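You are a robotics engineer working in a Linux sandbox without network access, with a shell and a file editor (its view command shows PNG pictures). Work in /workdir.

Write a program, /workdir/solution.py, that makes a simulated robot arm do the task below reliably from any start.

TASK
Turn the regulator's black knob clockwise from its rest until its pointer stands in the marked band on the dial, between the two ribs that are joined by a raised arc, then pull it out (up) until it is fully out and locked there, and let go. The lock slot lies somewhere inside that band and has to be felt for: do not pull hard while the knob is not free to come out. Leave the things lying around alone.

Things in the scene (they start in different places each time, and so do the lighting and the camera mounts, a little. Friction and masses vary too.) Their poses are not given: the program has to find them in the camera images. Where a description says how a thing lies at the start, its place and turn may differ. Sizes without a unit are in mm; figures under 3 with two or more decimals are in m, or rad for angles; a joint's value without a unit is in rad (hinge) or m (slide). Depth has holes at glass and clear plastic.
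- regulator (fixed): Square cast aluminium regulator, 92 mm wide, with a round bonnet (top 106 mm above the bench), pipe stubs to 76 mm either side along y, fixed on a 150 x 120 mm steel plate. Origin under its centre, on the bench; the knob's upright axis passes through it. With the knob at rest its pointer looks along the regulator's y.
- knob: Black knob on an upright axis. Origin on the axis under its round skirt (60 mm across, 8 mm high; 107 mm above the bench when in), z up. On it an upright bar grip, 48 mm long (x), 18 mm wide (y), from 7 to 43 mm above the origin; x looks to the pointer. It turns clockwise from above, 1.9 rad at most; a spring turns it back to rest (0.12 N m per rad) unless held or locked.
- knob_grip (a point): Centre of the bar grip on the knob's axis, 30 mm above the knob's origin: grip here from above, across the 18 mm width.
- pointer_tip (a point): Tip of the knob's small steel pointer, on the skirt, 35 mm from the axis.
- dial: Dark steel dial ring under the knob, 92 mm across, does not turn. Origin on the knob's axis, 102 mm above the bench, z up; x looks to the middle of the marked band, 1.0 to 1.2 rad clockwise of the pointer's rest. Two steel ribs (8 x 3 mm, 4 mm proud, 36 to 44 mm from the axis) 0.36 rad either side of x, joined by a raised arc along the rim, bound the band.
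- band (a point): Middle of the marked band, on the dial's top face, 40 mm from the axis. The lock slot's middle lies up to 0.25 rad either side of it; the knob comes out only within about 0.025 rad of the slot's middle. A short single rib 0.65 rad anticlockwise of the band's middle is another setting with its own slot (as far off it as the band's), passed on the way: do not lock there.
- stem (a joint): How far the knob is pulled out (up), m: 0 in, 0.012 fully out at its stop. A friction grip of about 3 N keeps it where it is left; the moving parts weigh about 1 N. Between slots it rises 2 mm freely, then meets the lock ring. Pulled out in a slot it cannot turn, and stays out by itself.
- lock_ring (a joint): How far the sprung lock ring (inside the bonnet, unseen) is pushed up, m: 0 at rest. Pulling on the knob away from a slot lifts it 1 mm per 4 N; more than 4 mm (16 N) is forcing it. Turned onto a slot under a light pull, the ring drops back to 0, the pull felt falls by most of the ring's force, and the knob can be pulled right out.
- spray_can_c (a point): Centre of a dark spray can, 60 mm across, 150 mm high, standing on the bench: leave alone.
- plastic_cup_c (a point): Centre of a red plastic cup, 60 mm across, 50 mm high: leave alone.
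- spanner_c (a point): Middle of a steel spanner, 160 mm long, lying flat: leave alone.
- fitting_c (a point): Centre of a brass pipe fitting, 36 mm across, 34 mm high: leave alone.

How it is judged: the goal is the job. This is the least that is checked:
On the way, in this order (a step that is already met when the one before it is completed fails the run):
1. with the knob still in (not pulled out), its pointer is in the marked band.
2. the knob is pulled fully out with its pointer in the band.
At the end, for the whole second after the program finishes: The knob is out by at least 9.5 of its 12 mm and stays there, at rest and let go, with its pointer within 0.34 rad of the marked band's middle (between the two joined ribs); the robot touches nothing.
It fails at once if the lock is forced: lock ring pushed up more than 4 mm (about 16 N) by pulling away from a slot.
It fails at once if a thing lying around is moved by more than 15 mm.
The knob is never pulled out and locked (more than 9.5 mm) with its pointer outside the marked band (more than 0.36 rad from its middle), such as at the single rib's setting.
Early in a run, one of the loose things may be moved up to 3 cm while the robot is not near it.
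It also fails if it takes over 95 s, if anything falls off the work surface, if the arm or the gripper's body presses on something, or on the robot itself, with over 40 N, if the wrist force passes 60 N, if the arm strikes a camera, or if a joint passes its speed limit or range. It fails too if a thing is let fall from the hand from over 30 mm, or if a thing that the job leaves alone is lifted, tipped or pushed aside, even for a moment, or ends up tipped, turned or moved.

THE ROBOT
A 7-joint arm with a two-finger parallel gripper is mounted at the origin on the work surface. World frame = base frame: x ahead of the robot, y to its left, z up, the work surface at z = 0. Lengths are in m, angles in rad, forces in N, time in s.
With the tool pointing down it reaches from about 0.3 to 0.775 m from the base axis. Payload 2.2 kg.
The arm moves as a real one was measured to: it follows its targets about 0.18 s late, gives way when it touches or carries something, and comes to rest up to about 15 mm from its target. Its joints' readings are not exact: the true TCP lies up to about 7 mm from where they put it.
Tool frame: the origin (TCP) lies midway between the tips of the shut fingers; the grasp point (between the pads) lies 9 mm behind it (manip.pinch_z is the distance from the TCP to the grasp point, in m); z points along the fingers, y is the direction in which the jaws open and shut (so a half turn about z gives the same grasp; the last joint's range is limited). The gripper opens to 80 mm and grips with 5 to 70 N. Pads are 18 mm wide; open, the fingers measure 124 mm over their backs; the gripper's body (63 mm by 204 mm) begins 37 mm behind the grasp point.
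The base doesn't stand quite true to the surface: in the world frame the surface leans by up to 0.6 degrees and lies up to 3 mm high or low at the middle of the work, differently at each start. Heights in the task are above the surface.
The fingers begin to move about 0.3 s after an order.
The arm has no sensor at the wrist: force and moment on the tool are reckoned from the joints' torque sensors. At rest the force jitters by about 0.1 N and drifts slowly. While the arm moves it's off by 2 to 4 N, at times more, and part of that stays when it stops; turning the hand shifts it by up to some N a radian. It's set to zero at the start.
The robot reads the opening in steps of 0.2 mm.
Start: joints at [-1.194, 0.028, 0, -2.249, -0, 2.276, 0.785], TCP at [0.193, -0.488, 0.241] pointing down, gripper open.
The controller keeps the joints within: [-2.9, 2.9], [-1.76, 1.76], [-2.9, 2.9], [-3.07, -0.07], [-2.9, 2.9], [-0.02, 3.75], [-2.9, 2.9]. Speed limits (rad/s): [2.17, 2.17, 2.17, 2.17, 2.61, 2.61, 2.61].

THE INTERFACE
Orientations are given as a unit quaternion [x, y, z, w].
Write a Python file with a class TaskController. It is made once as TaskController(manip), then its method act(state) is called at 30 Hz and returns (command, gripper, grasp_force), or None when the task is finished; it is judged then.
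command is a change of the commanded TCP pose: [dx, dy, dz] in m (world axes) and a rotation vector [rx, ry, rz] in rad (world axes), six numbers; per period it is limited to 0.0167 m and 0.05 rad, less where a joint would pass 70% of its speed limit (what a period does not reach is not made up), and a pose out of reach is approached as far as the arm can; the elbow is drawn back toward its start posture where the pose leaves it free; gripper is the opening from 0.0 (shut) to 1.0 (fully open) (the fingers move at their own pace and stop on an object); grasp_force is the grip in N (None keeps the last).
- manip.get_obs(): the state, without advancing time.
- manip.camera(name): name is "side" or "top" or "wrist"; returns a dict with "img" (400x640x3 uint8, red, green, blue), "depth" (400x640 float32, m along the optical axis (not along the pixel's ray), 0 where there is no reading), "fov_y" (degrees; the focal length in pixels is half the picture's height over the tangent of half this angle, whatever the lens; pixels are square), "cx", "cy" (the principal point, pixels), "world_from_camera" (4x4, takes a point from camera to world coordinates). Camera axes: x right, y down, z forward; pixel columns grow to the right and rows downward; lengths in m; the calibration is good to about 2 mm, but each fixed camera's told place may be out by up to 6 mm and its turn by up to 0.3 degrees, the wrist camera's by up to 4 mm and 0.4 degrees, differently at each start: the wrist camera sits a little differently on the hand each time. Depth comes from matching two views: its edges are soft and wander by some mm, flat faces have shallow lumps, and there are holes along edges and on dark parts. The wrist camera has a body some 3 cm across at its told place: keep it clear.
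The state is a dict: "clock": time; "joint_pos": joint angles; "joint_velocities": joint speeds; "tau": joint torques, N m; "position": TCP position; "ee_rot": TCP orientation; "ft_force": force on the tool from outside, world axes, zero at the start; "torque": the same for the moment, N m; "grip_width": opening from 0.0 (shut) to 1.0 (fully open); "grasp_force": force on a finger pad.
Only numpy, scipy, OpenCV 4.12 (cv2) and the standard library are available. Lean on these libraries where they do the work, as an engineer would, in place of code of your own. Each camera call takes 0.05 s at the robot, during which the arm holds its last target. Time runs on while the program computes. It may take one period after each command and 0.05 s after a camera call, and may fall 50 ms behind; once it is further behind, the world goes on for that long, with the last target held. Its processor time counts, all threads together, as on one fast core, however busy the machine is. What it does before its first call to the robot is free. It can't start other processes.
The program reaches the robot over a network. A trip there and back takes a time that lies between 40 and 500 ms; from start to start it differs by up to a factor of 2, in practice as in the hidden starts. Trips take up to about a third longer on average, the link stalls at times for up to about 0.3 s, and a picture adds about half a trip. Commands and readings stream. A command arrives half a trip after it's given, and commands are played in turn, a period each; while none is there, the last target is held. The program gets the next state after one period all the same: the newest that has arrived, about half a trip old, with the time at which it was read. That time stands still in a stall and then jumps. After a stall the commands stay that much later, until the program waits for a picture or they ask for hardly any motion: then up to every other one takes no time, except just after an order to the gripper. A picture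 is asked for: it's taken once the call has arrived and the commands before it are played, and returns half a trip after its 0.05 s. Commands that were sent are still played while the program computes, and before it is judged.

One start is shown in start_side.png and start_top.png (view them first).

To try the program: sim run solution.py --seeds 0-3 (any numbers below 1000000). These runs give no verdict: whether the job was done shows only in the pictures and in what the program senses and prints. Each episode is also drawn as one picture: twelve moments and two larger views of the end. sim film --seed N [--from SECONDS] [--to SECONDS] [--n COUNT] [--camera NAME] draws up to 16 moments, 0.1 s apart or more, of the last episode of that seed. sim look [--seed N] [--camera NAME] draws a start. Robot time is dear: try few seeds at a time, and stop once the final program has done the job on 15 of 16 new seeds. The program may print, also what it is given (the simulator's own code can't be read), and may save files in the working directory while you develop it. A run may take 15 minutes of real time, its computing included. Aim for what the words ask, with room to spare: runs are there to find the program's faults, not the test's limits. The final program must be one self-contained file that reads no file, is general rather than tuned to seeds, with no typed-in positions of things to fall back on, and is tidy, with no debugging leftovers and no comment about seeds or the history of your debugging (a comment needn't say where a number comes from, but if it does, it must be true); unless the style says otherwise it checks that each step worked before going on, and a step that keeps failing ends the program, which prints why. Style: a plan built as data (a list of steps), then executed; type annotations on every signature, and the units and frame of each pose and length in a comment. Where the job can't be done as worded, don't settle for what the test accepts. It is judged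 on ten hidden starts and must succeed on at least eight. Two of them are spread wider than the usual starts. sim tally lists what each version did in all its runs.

View /workdir/start_side.png

View /workdir/start_top.png

```bash
cd /workdir; ls -la; sim --help; sim run --help; sim look --help; sim film --help; nproc; python3 -V
```

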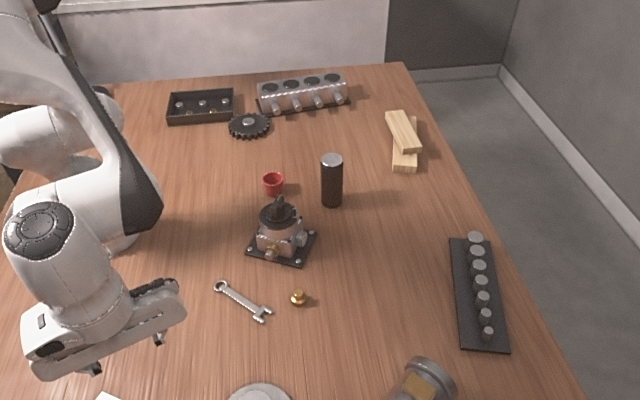

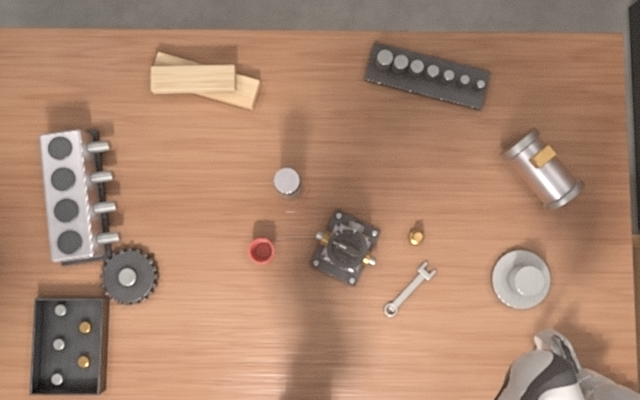

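```text
total 692
drwxr-xr-x  3 agent agent   4096 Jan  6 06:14 .
drwxr-xr-x 23 root  root    4096 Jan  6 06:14 ..
drwxr-xr-x  2 agent agent   4096 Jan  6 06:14 pics
-rw-r--r--  1 agent agent 348924 Jan  1  1970 start_side.png
-rw-r--r--  1 agent agent 342994 Jan  1  1970 start_top.png
usage: sim [-h] {run,look,film,tally} ...

positional arguments:
  {run,look,film,tally}

options:
  -h, --help            show this help message and exit
usage: sim run [-h] [--seeds SEEDS] [--film] program

positional arguments:
  program

options:
  -h, --help     show this help message and exit
  --seeds SEEDS
  --film
usage: sim look [-h] [--seed SEED] [--camera CAMERA]

options:
  -h, --help       show this help message and exit
  --seed SEED
  --camera CAMERA
usage: sim film [-h] [--seed SEED] [--from START] [--to STOP] [--n N]
                [--camera CAMERA]

options:
  -h, --help       show this help message and exit
  --seed SEED
  --from START
  --to STOP
  --n N
  --camera CAMERA
4
Python 3.13.15
```

```bash
cd /workdir; mkdir -p d; cat > cap.py <<'E'
import numpy as np, pickle, time
class TaskController:
    def __init__(s, m):
        s.m=m
    def act(s, st):
        d={n:s.m.camera(n) for n in ('top','side','wrist')}
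        d['st']=st; 
        print(st, s.m.pinch_z, [a for a in dir(s.m) if a[0]!='_'], s.m.get_obs()['clock'])
        for n in ('top','side','wrist'): print(n,{k:v for k,v in d[n].items() if k not in('img','depth')})
        pickle.dump(d,open('/workdir/d/cap_%d.pkl'%(time.time()*1000),'wb'))
        return None
E
sim run cap.py --seeds 0-3; ls d pics; python3 -c "import matplotlib"
```

```text
seed 0: ran (2.33 s)
  peaks (forces smoothed over 0.04 s; joint_speed as a share of its limit): {'wrist_N': 0.08, 'joint_speed': 0.0}
  printed:
    {'clock': 0.0, 'joint_pos': array([-1.19410109e+00,  2.64668880e-02,  1.23158527e-04, -2.24802369e+00,
           -1.42773758e-07,  2.27614752e+00,  7.85409183e-01]), 'joint_velocities': array([-0.00186588, -0.00089362, -0.00146775, -0.00012101,  0.00082869,
            0.0026637 ,  0.00025815]), 'tau': array([-7.89233358e-02, -2.87626767e+01, -2.06363677e-02,  2.07421428e+01,
            4.77857929e-01,  2.22039997e+00,  2.20659170e-01]), 'position': array([ 0.19331413, -0.48850157,  0.24209198]), 'ee_rot': array([ 8.27028334e-01, -5.62159628e-01,  6.86059058e-04,  4.64421121e-04]), 'ft_force': array([0., 0., 0.]), 'torque': array([-0.00156379, -0.00101152, -0.00235219]), 'grasp_force': 0.0, 'grip_width': 1.0002484472049689} 0.0088 ['MotionError', 'camera', 'get_obs', 'pinch_z'] 0.9
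    top {'fov_y': 42.747950107917106, 'cx': 324.1410693861454, 'cy': 196.0518229785409, 'world_from_camera': array([[-0.00734603, -0.99551827,  0.0942837 ,  0.45236993],
           [-0.9999669 ,  0.00764311,  0.00279013, -0.04690733],
           [-0.00349824, -0.09426008, -0.99554146,  1.2425947 ],
           [ 0.        ,  0.        ,  0.        ,  1.        ]])}
    side {'fov_y': 47.231672638082934, 'cx': 320.7127054367021, 'cy': 196.186272114147, 'world_from_camera': array([[ 0.99445163, -0.06640965,  0.08158261,  0.46816989],
           [-0.10506366, -0.66574034,  0.73874991, -0.88246735],
           [ 0.00525271, -0.74322242, -0.6690238 ,  0.86718064],
           [ 0.        ,  0.        ,  0.        ,  1.        ]])}
    wrist {'fov_y': 66.21502199960138, 'cx': 318.1187905234852, 'cy': 199.12800676627415, 'world_from_camera': array([[-9.29956805e-01, -3.45439557e-01, -1.25904147e-01,
             2.37442045e-01],
           [-3.67667975e-01,  8.74452103e-01,  3.16470821e-01,
            -5.50099414e-01],
           [ 7.75605923e-04,  3.40595116e-01, -9.40209745e-01,
             3.33624942e-01],
           [ 0.00000000e+00,  0.00000000e+00,  0.00000000e+00,
             1.00000000e+00]])}
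seed 1: ran (2.18 s)
  peaks (forces smoothed over 0.04 s; joint_speed as a share of its limit): {'wrist_N': 0.09, 'joint_speed': 0.0}
  printed:
    {'clock': 0.0, 'joint_pos': array([-1.19409908e+00,  2.64698466e-02,  1.01124030e-04, -2.24803101e+00,
            1.60796368e-06,  2.27616314e+00,  7.85397599e-01]), 'joint_velocities': array([-0.00158713, -0.00043018,  0.00184285,  0.00126915,  0.00113923,
            0.00144614,  0.00101228]), 'tau': array([  0.21637973, -28.79976278,   0.27472466,  20.74031811,
             0.49365541,   2.22355022,   0.22000078]), 'position': array([ 0.19330456, -0.48850557,  0.24208863]), 'ee_rot': array([ 8.27025646e-01, -5.62163580e-01,  6.88473670e-04,  4.65624161e-04]), 'ft_force': array([0., 0., 0.]), 'torque': array([ 0.00232116, -0.00531071,  0.00157123]), 'grasp_force': 0.0, 'grip_width': 1.0002484472049689} 0.0088 ['MotionError', 'camera', 'get_obs', 'pinch_z'] 0.75
    top {'fov_y': 42.747950107917106, 'cx': 324.1410693861454, 'cy': 196.0518229785409, 'world_from_camera': array([[-2.04428029e-02, -9.95290817e-01,  9.47537894e-02,
             4.44215291e-01],
           [-9.99790593e-01,  2.04387996e-02, -1.01286117e-03,
            -2.90450812e-02],
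           [-9.28562295e-04, -9.47546530e-02, -9.95500223e-01,
             1.26248762e+00],
           [ 0.00000000e+00,  0.00000000e+00,  0.00000000e+00,
             1.00000000e+00]])}
    side {'fov_y': 47.231672638082934, 'cx': 320.7127054367021, 'cy': 196.186272114147, 'world_from_camera': array([[ 0.99129869, -0.10876388,  0.07414392,  0.47456106],
           [-0.12842227, -0.67549067,  0.72609922, -0.86247443],
           [-0.02888985, -0.72930294, -0.68358072,  0.88570346],
           [ 0.        ,  0.        ,  0.        ,  1.        ]])}
    wrist {'fov_y': 66.21502199960138, 'cx': 318.1187905234852, 'cy': 199.12800676627415, 'world_from_camera': array([[-9.29963324e-01, -3.45424062e-01, -1.25898507e-01,
             2.37435175e-01],
           [-3.67651485e-01,  8.74458569e-01,  3.16472110e-01,
            -5.50102274e-01],
           [ 7.75946931e-04,  3.40594228e-01, -9.40210067e-01,
             3.33624982e-01],
           [ 0.00000000e+00,  0.00000000e+00,  0.00000000e+00,
             1.00000000e+00]])}
seed 2: ran (2.4 s)
  peaks (forces smoothed over 0.04 s; joint_speed as a share of its limit): {'wrist_N': 0.09, 'joint_speed': 0.0}
  printed:
    {'clock': 0.0, 'joint_pos': array([-1.19408166e+00,  2.64731887e-02,  1.22147204e-04, -2.24802383e+00,
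           -4.85288138e-06,  2.27616803e+00,  7.85401476e-01]), 'joint_velocities': array([ 0.00115277,  0.00043739,  0.00153976, -0.00118129,  0.00124364,
            0.00055665,  0.00013835]), 'tau': array([ -0.14889782, -28.74805059,  -0.11073588,  20.7474924 ,
             0.48485288,   2.2230068 ,   0.19681595]), 'position': array([ 0.19332407, -0.4885018 ,  0.24209043]), 'ee_rot': array([ 8.27036532e-01, -5.62147557e-01,  6.90864772e-04,  4.69867553e-04]), 'ft_force': array([0., 0., 0.]), 'torque': array([ 0.00058458,  0.00304978, -0.00166102]), 'grasp_force': 0.0, 'grip_width': 1.0002484472049689} 0.0088 ['MotionError', 'camera', 'get_obs', 'pinch_z'] 0.9917
    top {'fov_y': 42.747950107917106, 'cx': 324.1410693861454, 'cy': 196.0518229785409, 'world_from_camera': array([[ 0.0120998 , -0.99487157,  0.10041986,  0.44279658],
           [-0.99973986, -0.0139782 , -0.01802291, -0.02206132],
           [ 0.01933417, -0.10017566, -0.9947819 ,  1.26786776],
           [ 0.        ,  0.        ,  0.        ,  1.        ]])}
    side {'fov_y': 47.231672638082934, 'cx': 320.7127054367021, 'cy': 196.186272114147, 'world_from_camera': array([[ 0.99210397, -0.07921649,  0.09723409,  0.46269611],
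           [-0.12496376, -0.69029785,  0.71265205, -0.86615334],
           [ 0.01066669, -0.71917566, -0.69474642,  0.900384  ],
           [ 0.        ,  0.        ,  0.        ,  1.        ]])}
    wrist {'fov_y': 66.21502199960138, 'cx': 318.1187905234852, 'cy': 199.12800676627415, 'world_from_camera': array([[-9.29953600e-01, -3.45447184e-01, -1.25906889e-01,
             2.37452623e-01],
           [-3.67676080e-01,  8.74448989e-01,  3.16470008e-01,
            -5.50094590e-01],
           [ 7.75478950e-04,  3.40595375e-01, -9.40209652e-01,
             3.33623719e-01],
           [ 0.00000000e+00,  0.00000000e+00,  0.00000000e+00,
             1.00000000e+00]])}
seed 3: ran (2.16 s)
  peaks (forces smoothed over 0.04 s; joint_speed as a share of its limit): {'wrist_N': 0.07, 'joint_speed': 0.0}
  printed:
    {'clock': 0.0, 'joint_pos': array([-1.19408364e+00,  2.64667078e-02,  1.41735770e-04, -2.24802631e+00,
            9.53662360e-06,  2.27615924e+00,  7.85403315e-01]), 'joint_velocities': array([ 1.30268092e-04,  1.31511340e-03, -2.27005160e-04, -7.47549381e-04,
            5.13854349e-05, -1.27932973e-03,  1.86450073e-04]), 'tau': array([ -0.30159574, -28.88802448,  -0.27144182,  20.65593614,
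             0.48333344,   2.22411179,   0.22582447]), 'position': array([ 0.19333332, -0.48849562,  0.24209198]), 'ee_rot': array([ 8.27038344e-01, -5.62144896e-01,  6.92113462e-04,  4.63765376e-04]), 'ft_force': array([0., 0., 0.]), 'torque': array([-0.00154483, -0.0021476 , -0.00328405]), 'grasp_force': 0.0, 'grip_width': 1.0002484472049689} 0.0088 ['MotionError', 'camera', 'get_obs', 'pinch_z'] 0.7833
    top {'fov_y': 42.747950107917106, 'cx': 324.1410693861454, 'cy': 196.0518229785409, 'world_from_camera': array([[ 0.02347738, -0.99658933,  0.07911081,  0.44654737],
           [-0.99966244, -0.0225215 ,  0.01295354, -0.03290434],
           [-0.01112767, -0.07938822, -0.99678166,  1.26390358],
           [ 0.        ,  0.        ,  0.        ,  1.        ]])}
    side {'fov_y': 47.231672638082934, 'cx': 320.7127054367021, 'cy': 196.186272114147, 'world_from_camera': array([[ 0.99305248, -0.06589038,  0.09749473,  0.43896097],
           [-0.11631948, -0.67493632,  0.72864994, -0.85626844],
           [ 0.01779171, -0.73492817, -0.67791153,  0.86410099],
           [ 0.        ,  0.        ,  0.        ,  1.        ]])}
    wrist {'fov_y': 66.21502199960138, 'cx': 318.1187905234852, 'cy': 199.12800676627415, 'world_from_camera': array([[-9.29942690e-01, -3.45473708e-01, -1.25914697e-01,
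             2.37464828e-01],
           [-3.67703676e-01,  8.74439635e-01,  3.16463792e-01,
            -5.50089824e-01],
           [ 7.74881801e-04,  3.40592487e-01, -9.40210698e-01,
             3.33626533e-01],
           [ 0.00000000e+00,  0.00000000e+00,  0.00000000e+00,
             1.00000000e+00]])}
4 run
d:
cap_1799216100321.pkl
cap_1799216100375.pkl
cap_1799216100489.pkl
cap_1799216100495.pkl

pics:
Traceback (most recent call last):
  File "<string>", line 1, in <module>
    import matplotlib
ModuleNotFoundError: No module named 'matplotlib'
```

```bash
cd /workdir; cat > v.py <<'E'
import numpy as np, pickle, glob, cv2
def cloud(c):
    d=c['depth']; h,w=d.shape; f=h/2/np.tan(np.radians(c['fov_y'])/2)
    u,v=np.meshgrid(np.arange(w),np.arange(h))
    P=np.stack([(u-c['cx'])/f*d,(v-c['cy'])/f*d,d],-1)
    T=c['world_from_camera']; return P@T[:3,:3].T+T[:3,3], d>0
def hm(c,lo=-.01,hi=.18):
    P,ok=cloud(c); im=cv2.applyColorMap(np.clip((P[...,2]-lo)/(hi-lo)*255,0,255).astype(np.uint8),cv2.COLORMAP_TURBO); im[~ok]=0; return im
if __name__=='__main__':
    rows=[]
    for f in sorted(glob.glob('d/cap*')):
        d=pickle.load(open(f,'rb'))
        rows.append(np.hstack([d['top']['img'][...,::-1],hm(d['top']),hm(d['side'])]))
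    cv2.imwrite('o.png',np.vstack(rows))
E
python3 v.py; ls -R pics
```

View /workdir/o.png

```text
pics:
```

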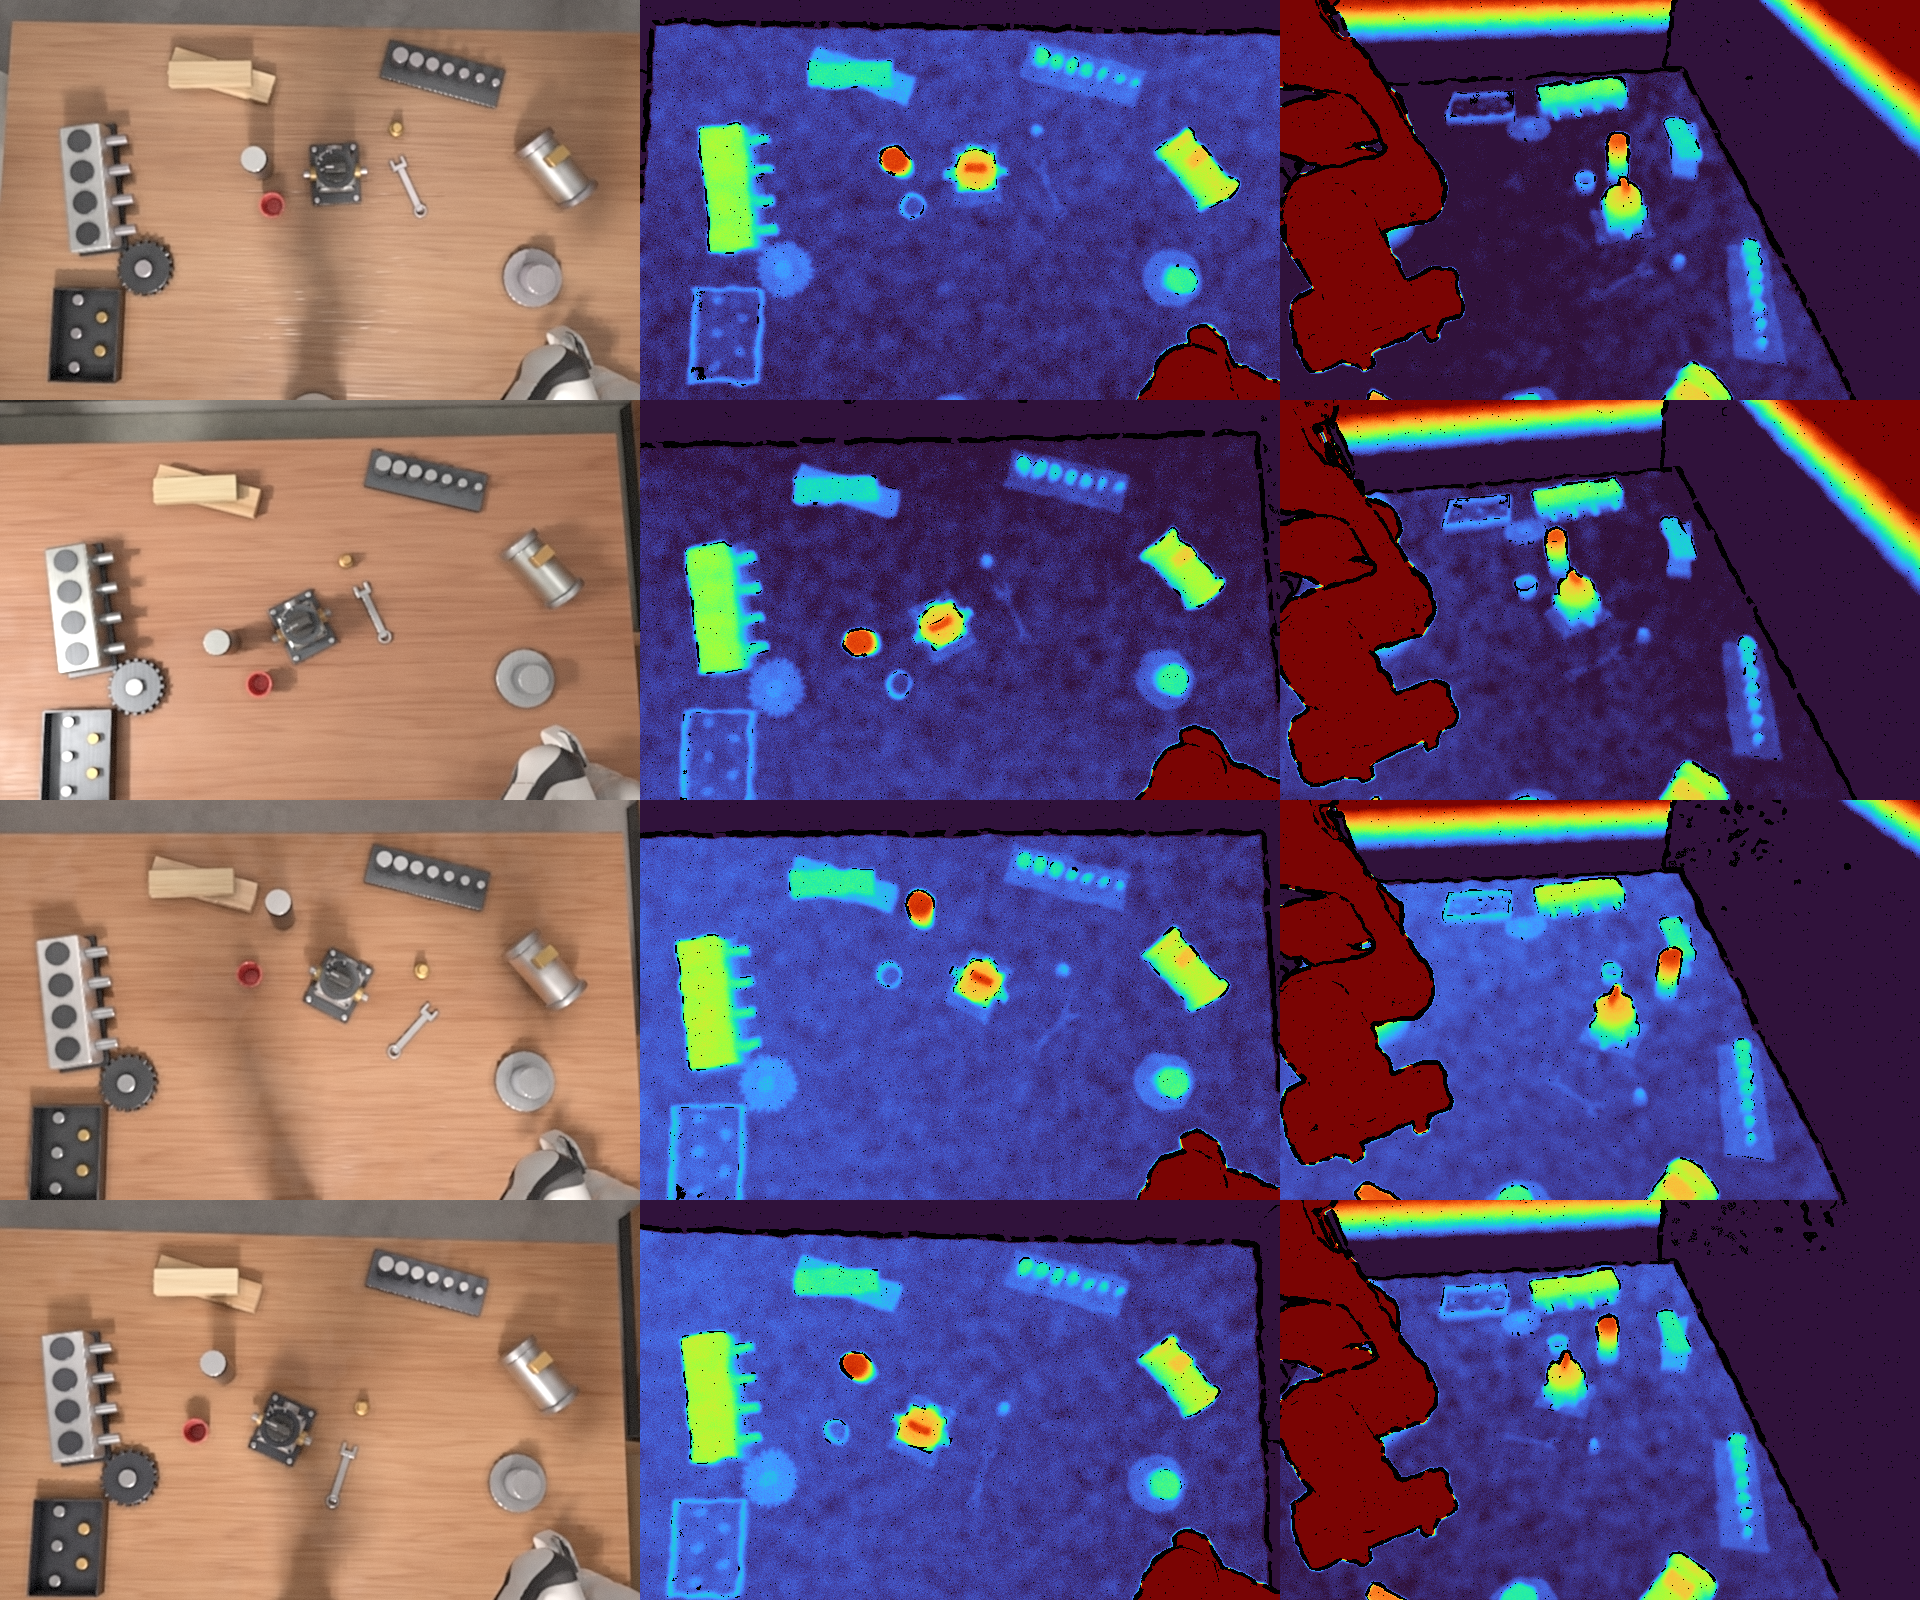

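```bash
cd /workdir; cat > ex1.py <<'E'
import numpy as np, pickle, time, cv2
from scipy.spatial.transform import Rotation as R
def cloud(c):
    d=c['depth']; h,w=d.shape; f=h/2/np.tan(np.radians(c['fov_y'])/2)
    u,v=np.meshgrid(np.arange(w),np.arange(h))
    P=np.stack([(u-c['cx'])/f*d,(v-c['cy'])/f*d,d],-1)
    T=c['world_from_camera']; return P@T[:3,:3].T+T[:3,3], d>0
def coarse(c):
    P,ok=cloud(c); z=P[...,2]
    m=(ok&(z>.06)&(z<.2)).astype(np.uint8)
    n,l=cv2.connectedComponents(m); best=None
    for i in range(1,n):
        p=P[l==i]
        if len(p)<900 or len(p)>3000: continue
        top=np.percentile(p[:,2],98)
        if not .13<top<.17: continue
        b=p[p[:,2]>top-.012]; c0=b.mean(0); w,V=np.linalg.eigh(np.cov(b[:,:2].T))
        best=c0,np.arctan2(V[1,1],V[0,1])%np.pi; print(len(p),top,best)
    return best
def down(y): return R.from_euler('z',y)*R.from_euler('x',np.pi)
class TaskController:
    def __init__(s, m):
        s.m=m; s.g=s.run(); s.log=[]; s.grip=1.
    def act(s, st):
        s.st=st; 
        r=next(s.g,None)
        s.log.append((st,s.p.copy(),s.yaw))
        return r
    def move(s,p,yaw,T):
        p0,y0=s.p.copy(),s.yaw; n=int(T*30)
        for i in range(1,n+1):
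            a=i/n; a=a*a*(3-2*a); q=p0+(p-p0)*a; y=y0+(yaw-y0)*a
            d=np.r_[q-s.p,0,0,y-s.yaw]; s.p=q; s.yaw=y
            yield d,s.grip,None
    def wait(s,T):
        for i in range(int(T*30)): yield np.zeros(6),s.grip,None
    def run(s):
        s.p=s.st['position'].copy(); x=R.from_quat(s.st['ee_rot']).apply([1,0,0]); s.yaw=np.arctan2(x[1],x[0])
        top=s.m.camera('top'); c,a=coarse(top); V=[]
        for k,(yaw,z,T) in enumerate([(a-1.1,.26,3.5),(a-1.1,.19,1.),(a,.19,1.5),(a,.16,1.)]):
            yield from s.move(np.r_[c[:2],z],yaw,T); yield from s.wait(1.)
            V.append((s.m.camera('wrist'),s.st)); print(s.st['clock'],s.st['position']-s.p,(R.from_quat(s.st['ee_rot'])*down(s.yaw).inv()).as_rotvec(),s.st['ft_force'])
        pickle.dump(dict(top=top,V=V,log=s.log,c=c,a=a),open('/workdir/d/ex1_%d.pkl'%(c[0]*1000),'wb'))
E
sim run ex1.py --seeds 0-2; cat > v2.py <<'E'
from v import *
rows=[]
for f in sorted(glob.glob('d/ex1*')):
    d=pickle.load(open(f,'rb'))
    rows.append(np.hstack([c['img'][:,80:560,::-1] for c,s in d['V']]))
    rows.append(np.hstack([hm(c,.08,.16)[:,80:560] for c,s in d['V']]))
cv2.imwrite('o.png',np.vstack(rows[:5]))
E
python3 v2.py
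```

View /workdir/o.png

```text
seed 0: ran (14.22 s)
  peaks (forces smoothed over 0.04 s; joint_speed as a share of its limit): {'wrist_N': 0.47, 'joint_speed': 0.4}
  printed:
    1495 0.15436487316703146 (array([ 0.59379802, -0.08138619,  0.15062633]), np.float64(1.1331599246230322))
    4.725 [-3.83561440e-03  2.14119811e-03 -8.45310499e-05] [-0.00490178 -0.01069127 -0.02680765] [-10.05095439  -2.84996938  -1.30519696]
    7.1167 [0.00225341 0.00023438 0.00158222] [-0.00985602  0.00997725 -0.02207603] [-10.6979698   -1.76141711  -0.13878352]
    9.9917 [0.00271558 0.00130762 0.00216694] [-0.00312505  0.00739244 -0.02500477] [-9.84100721e+00 -1.43233806e+01  1.42098747e-02]
    12.4083 [ 0.00243556 -0.00049266  0.00308923] [-0.01634744  0.00868557 -0.01849499] [ -8.08007313 -11.51593241  -0.90685717]
seed 1: ran (14.03 s)
  peaks (forces smoothed over 0.04 s; joint_speed as a share of its limit): {'wrist_N': 0.53, 'joint_speed': 0.41}
  printed:
    1439 0.14529076141601424 (array([0.48980104, 0.02311351, 0.14166106]), np.float64(2.006208328339778))
    4.7083 [-3.32583966e-03  2.17783221e-03 -1.73146036e-05] [ 0.00450203 -0.01463285 -0.02939572] [-2.41527204 10.72126286 -1.79833006]
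    7.0833 [0.00256286 0.00193945 0.00274485] [ 0.01053023  0.00836467 -0.01028217] [ 0.97852466 10.71892337  0.86438913]
    9.9167 [0.00256234 0.00267984 0.00268856] [ 0.00526334  0.00804525 -0.03052299] [-6.46092057 10.22283819  1.26926765]
    12.2917 [0.00266853 0.00285755 0.0033931 ] [ 0.00674741  0.00806745 -0.03080644] [-5.4583429   8.29503742  0.11063095]
seed 2: ran (14.57 s)
  peaks (forces smoothed over 0.04 s; joint_speed as a share of its limit): {'wrist_N': 0.56, 'joint_speed': 0.41}
  printed:
    1538 0.1526590593610522 (array([0.48486286, 0.05619689, 0.14919543]), np.float64(1.1562005246622498))
    4.7333 [-3.61848676e-03 -9.05103413e-06 -2.23668934e-04] [ 0.00934015 -0.01266874  0.00696088] [2.28958219 2.08770826 2.70595073]
    7.2833 [0.00214201 0.00115961 0.0021643 ] [0.0121643  0.01104591 0.00632439] [0.24566769 1.6134413  0.40177029]
    10.1917 [0.00235146 0.0026163  0.00222512] [ 0.00386237  0.0085846  -0.03040876] [-2.78705995  1.42424004  0.02728603]
    12.7 [0.00258879 0.00285032 0.00328642] [ 0.00575089  0.00791809 -0.03060844] [-0.94981792  1.01926636  0.01899367]
seed 0 drawn, picture: /workdir/pics/film_7_0.png
seed 1 drawn, picture: /workdir/pics/film_7_1.png
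seed 2 drawn, picture: /workdir/pics/film_7_2.png
3 run
```

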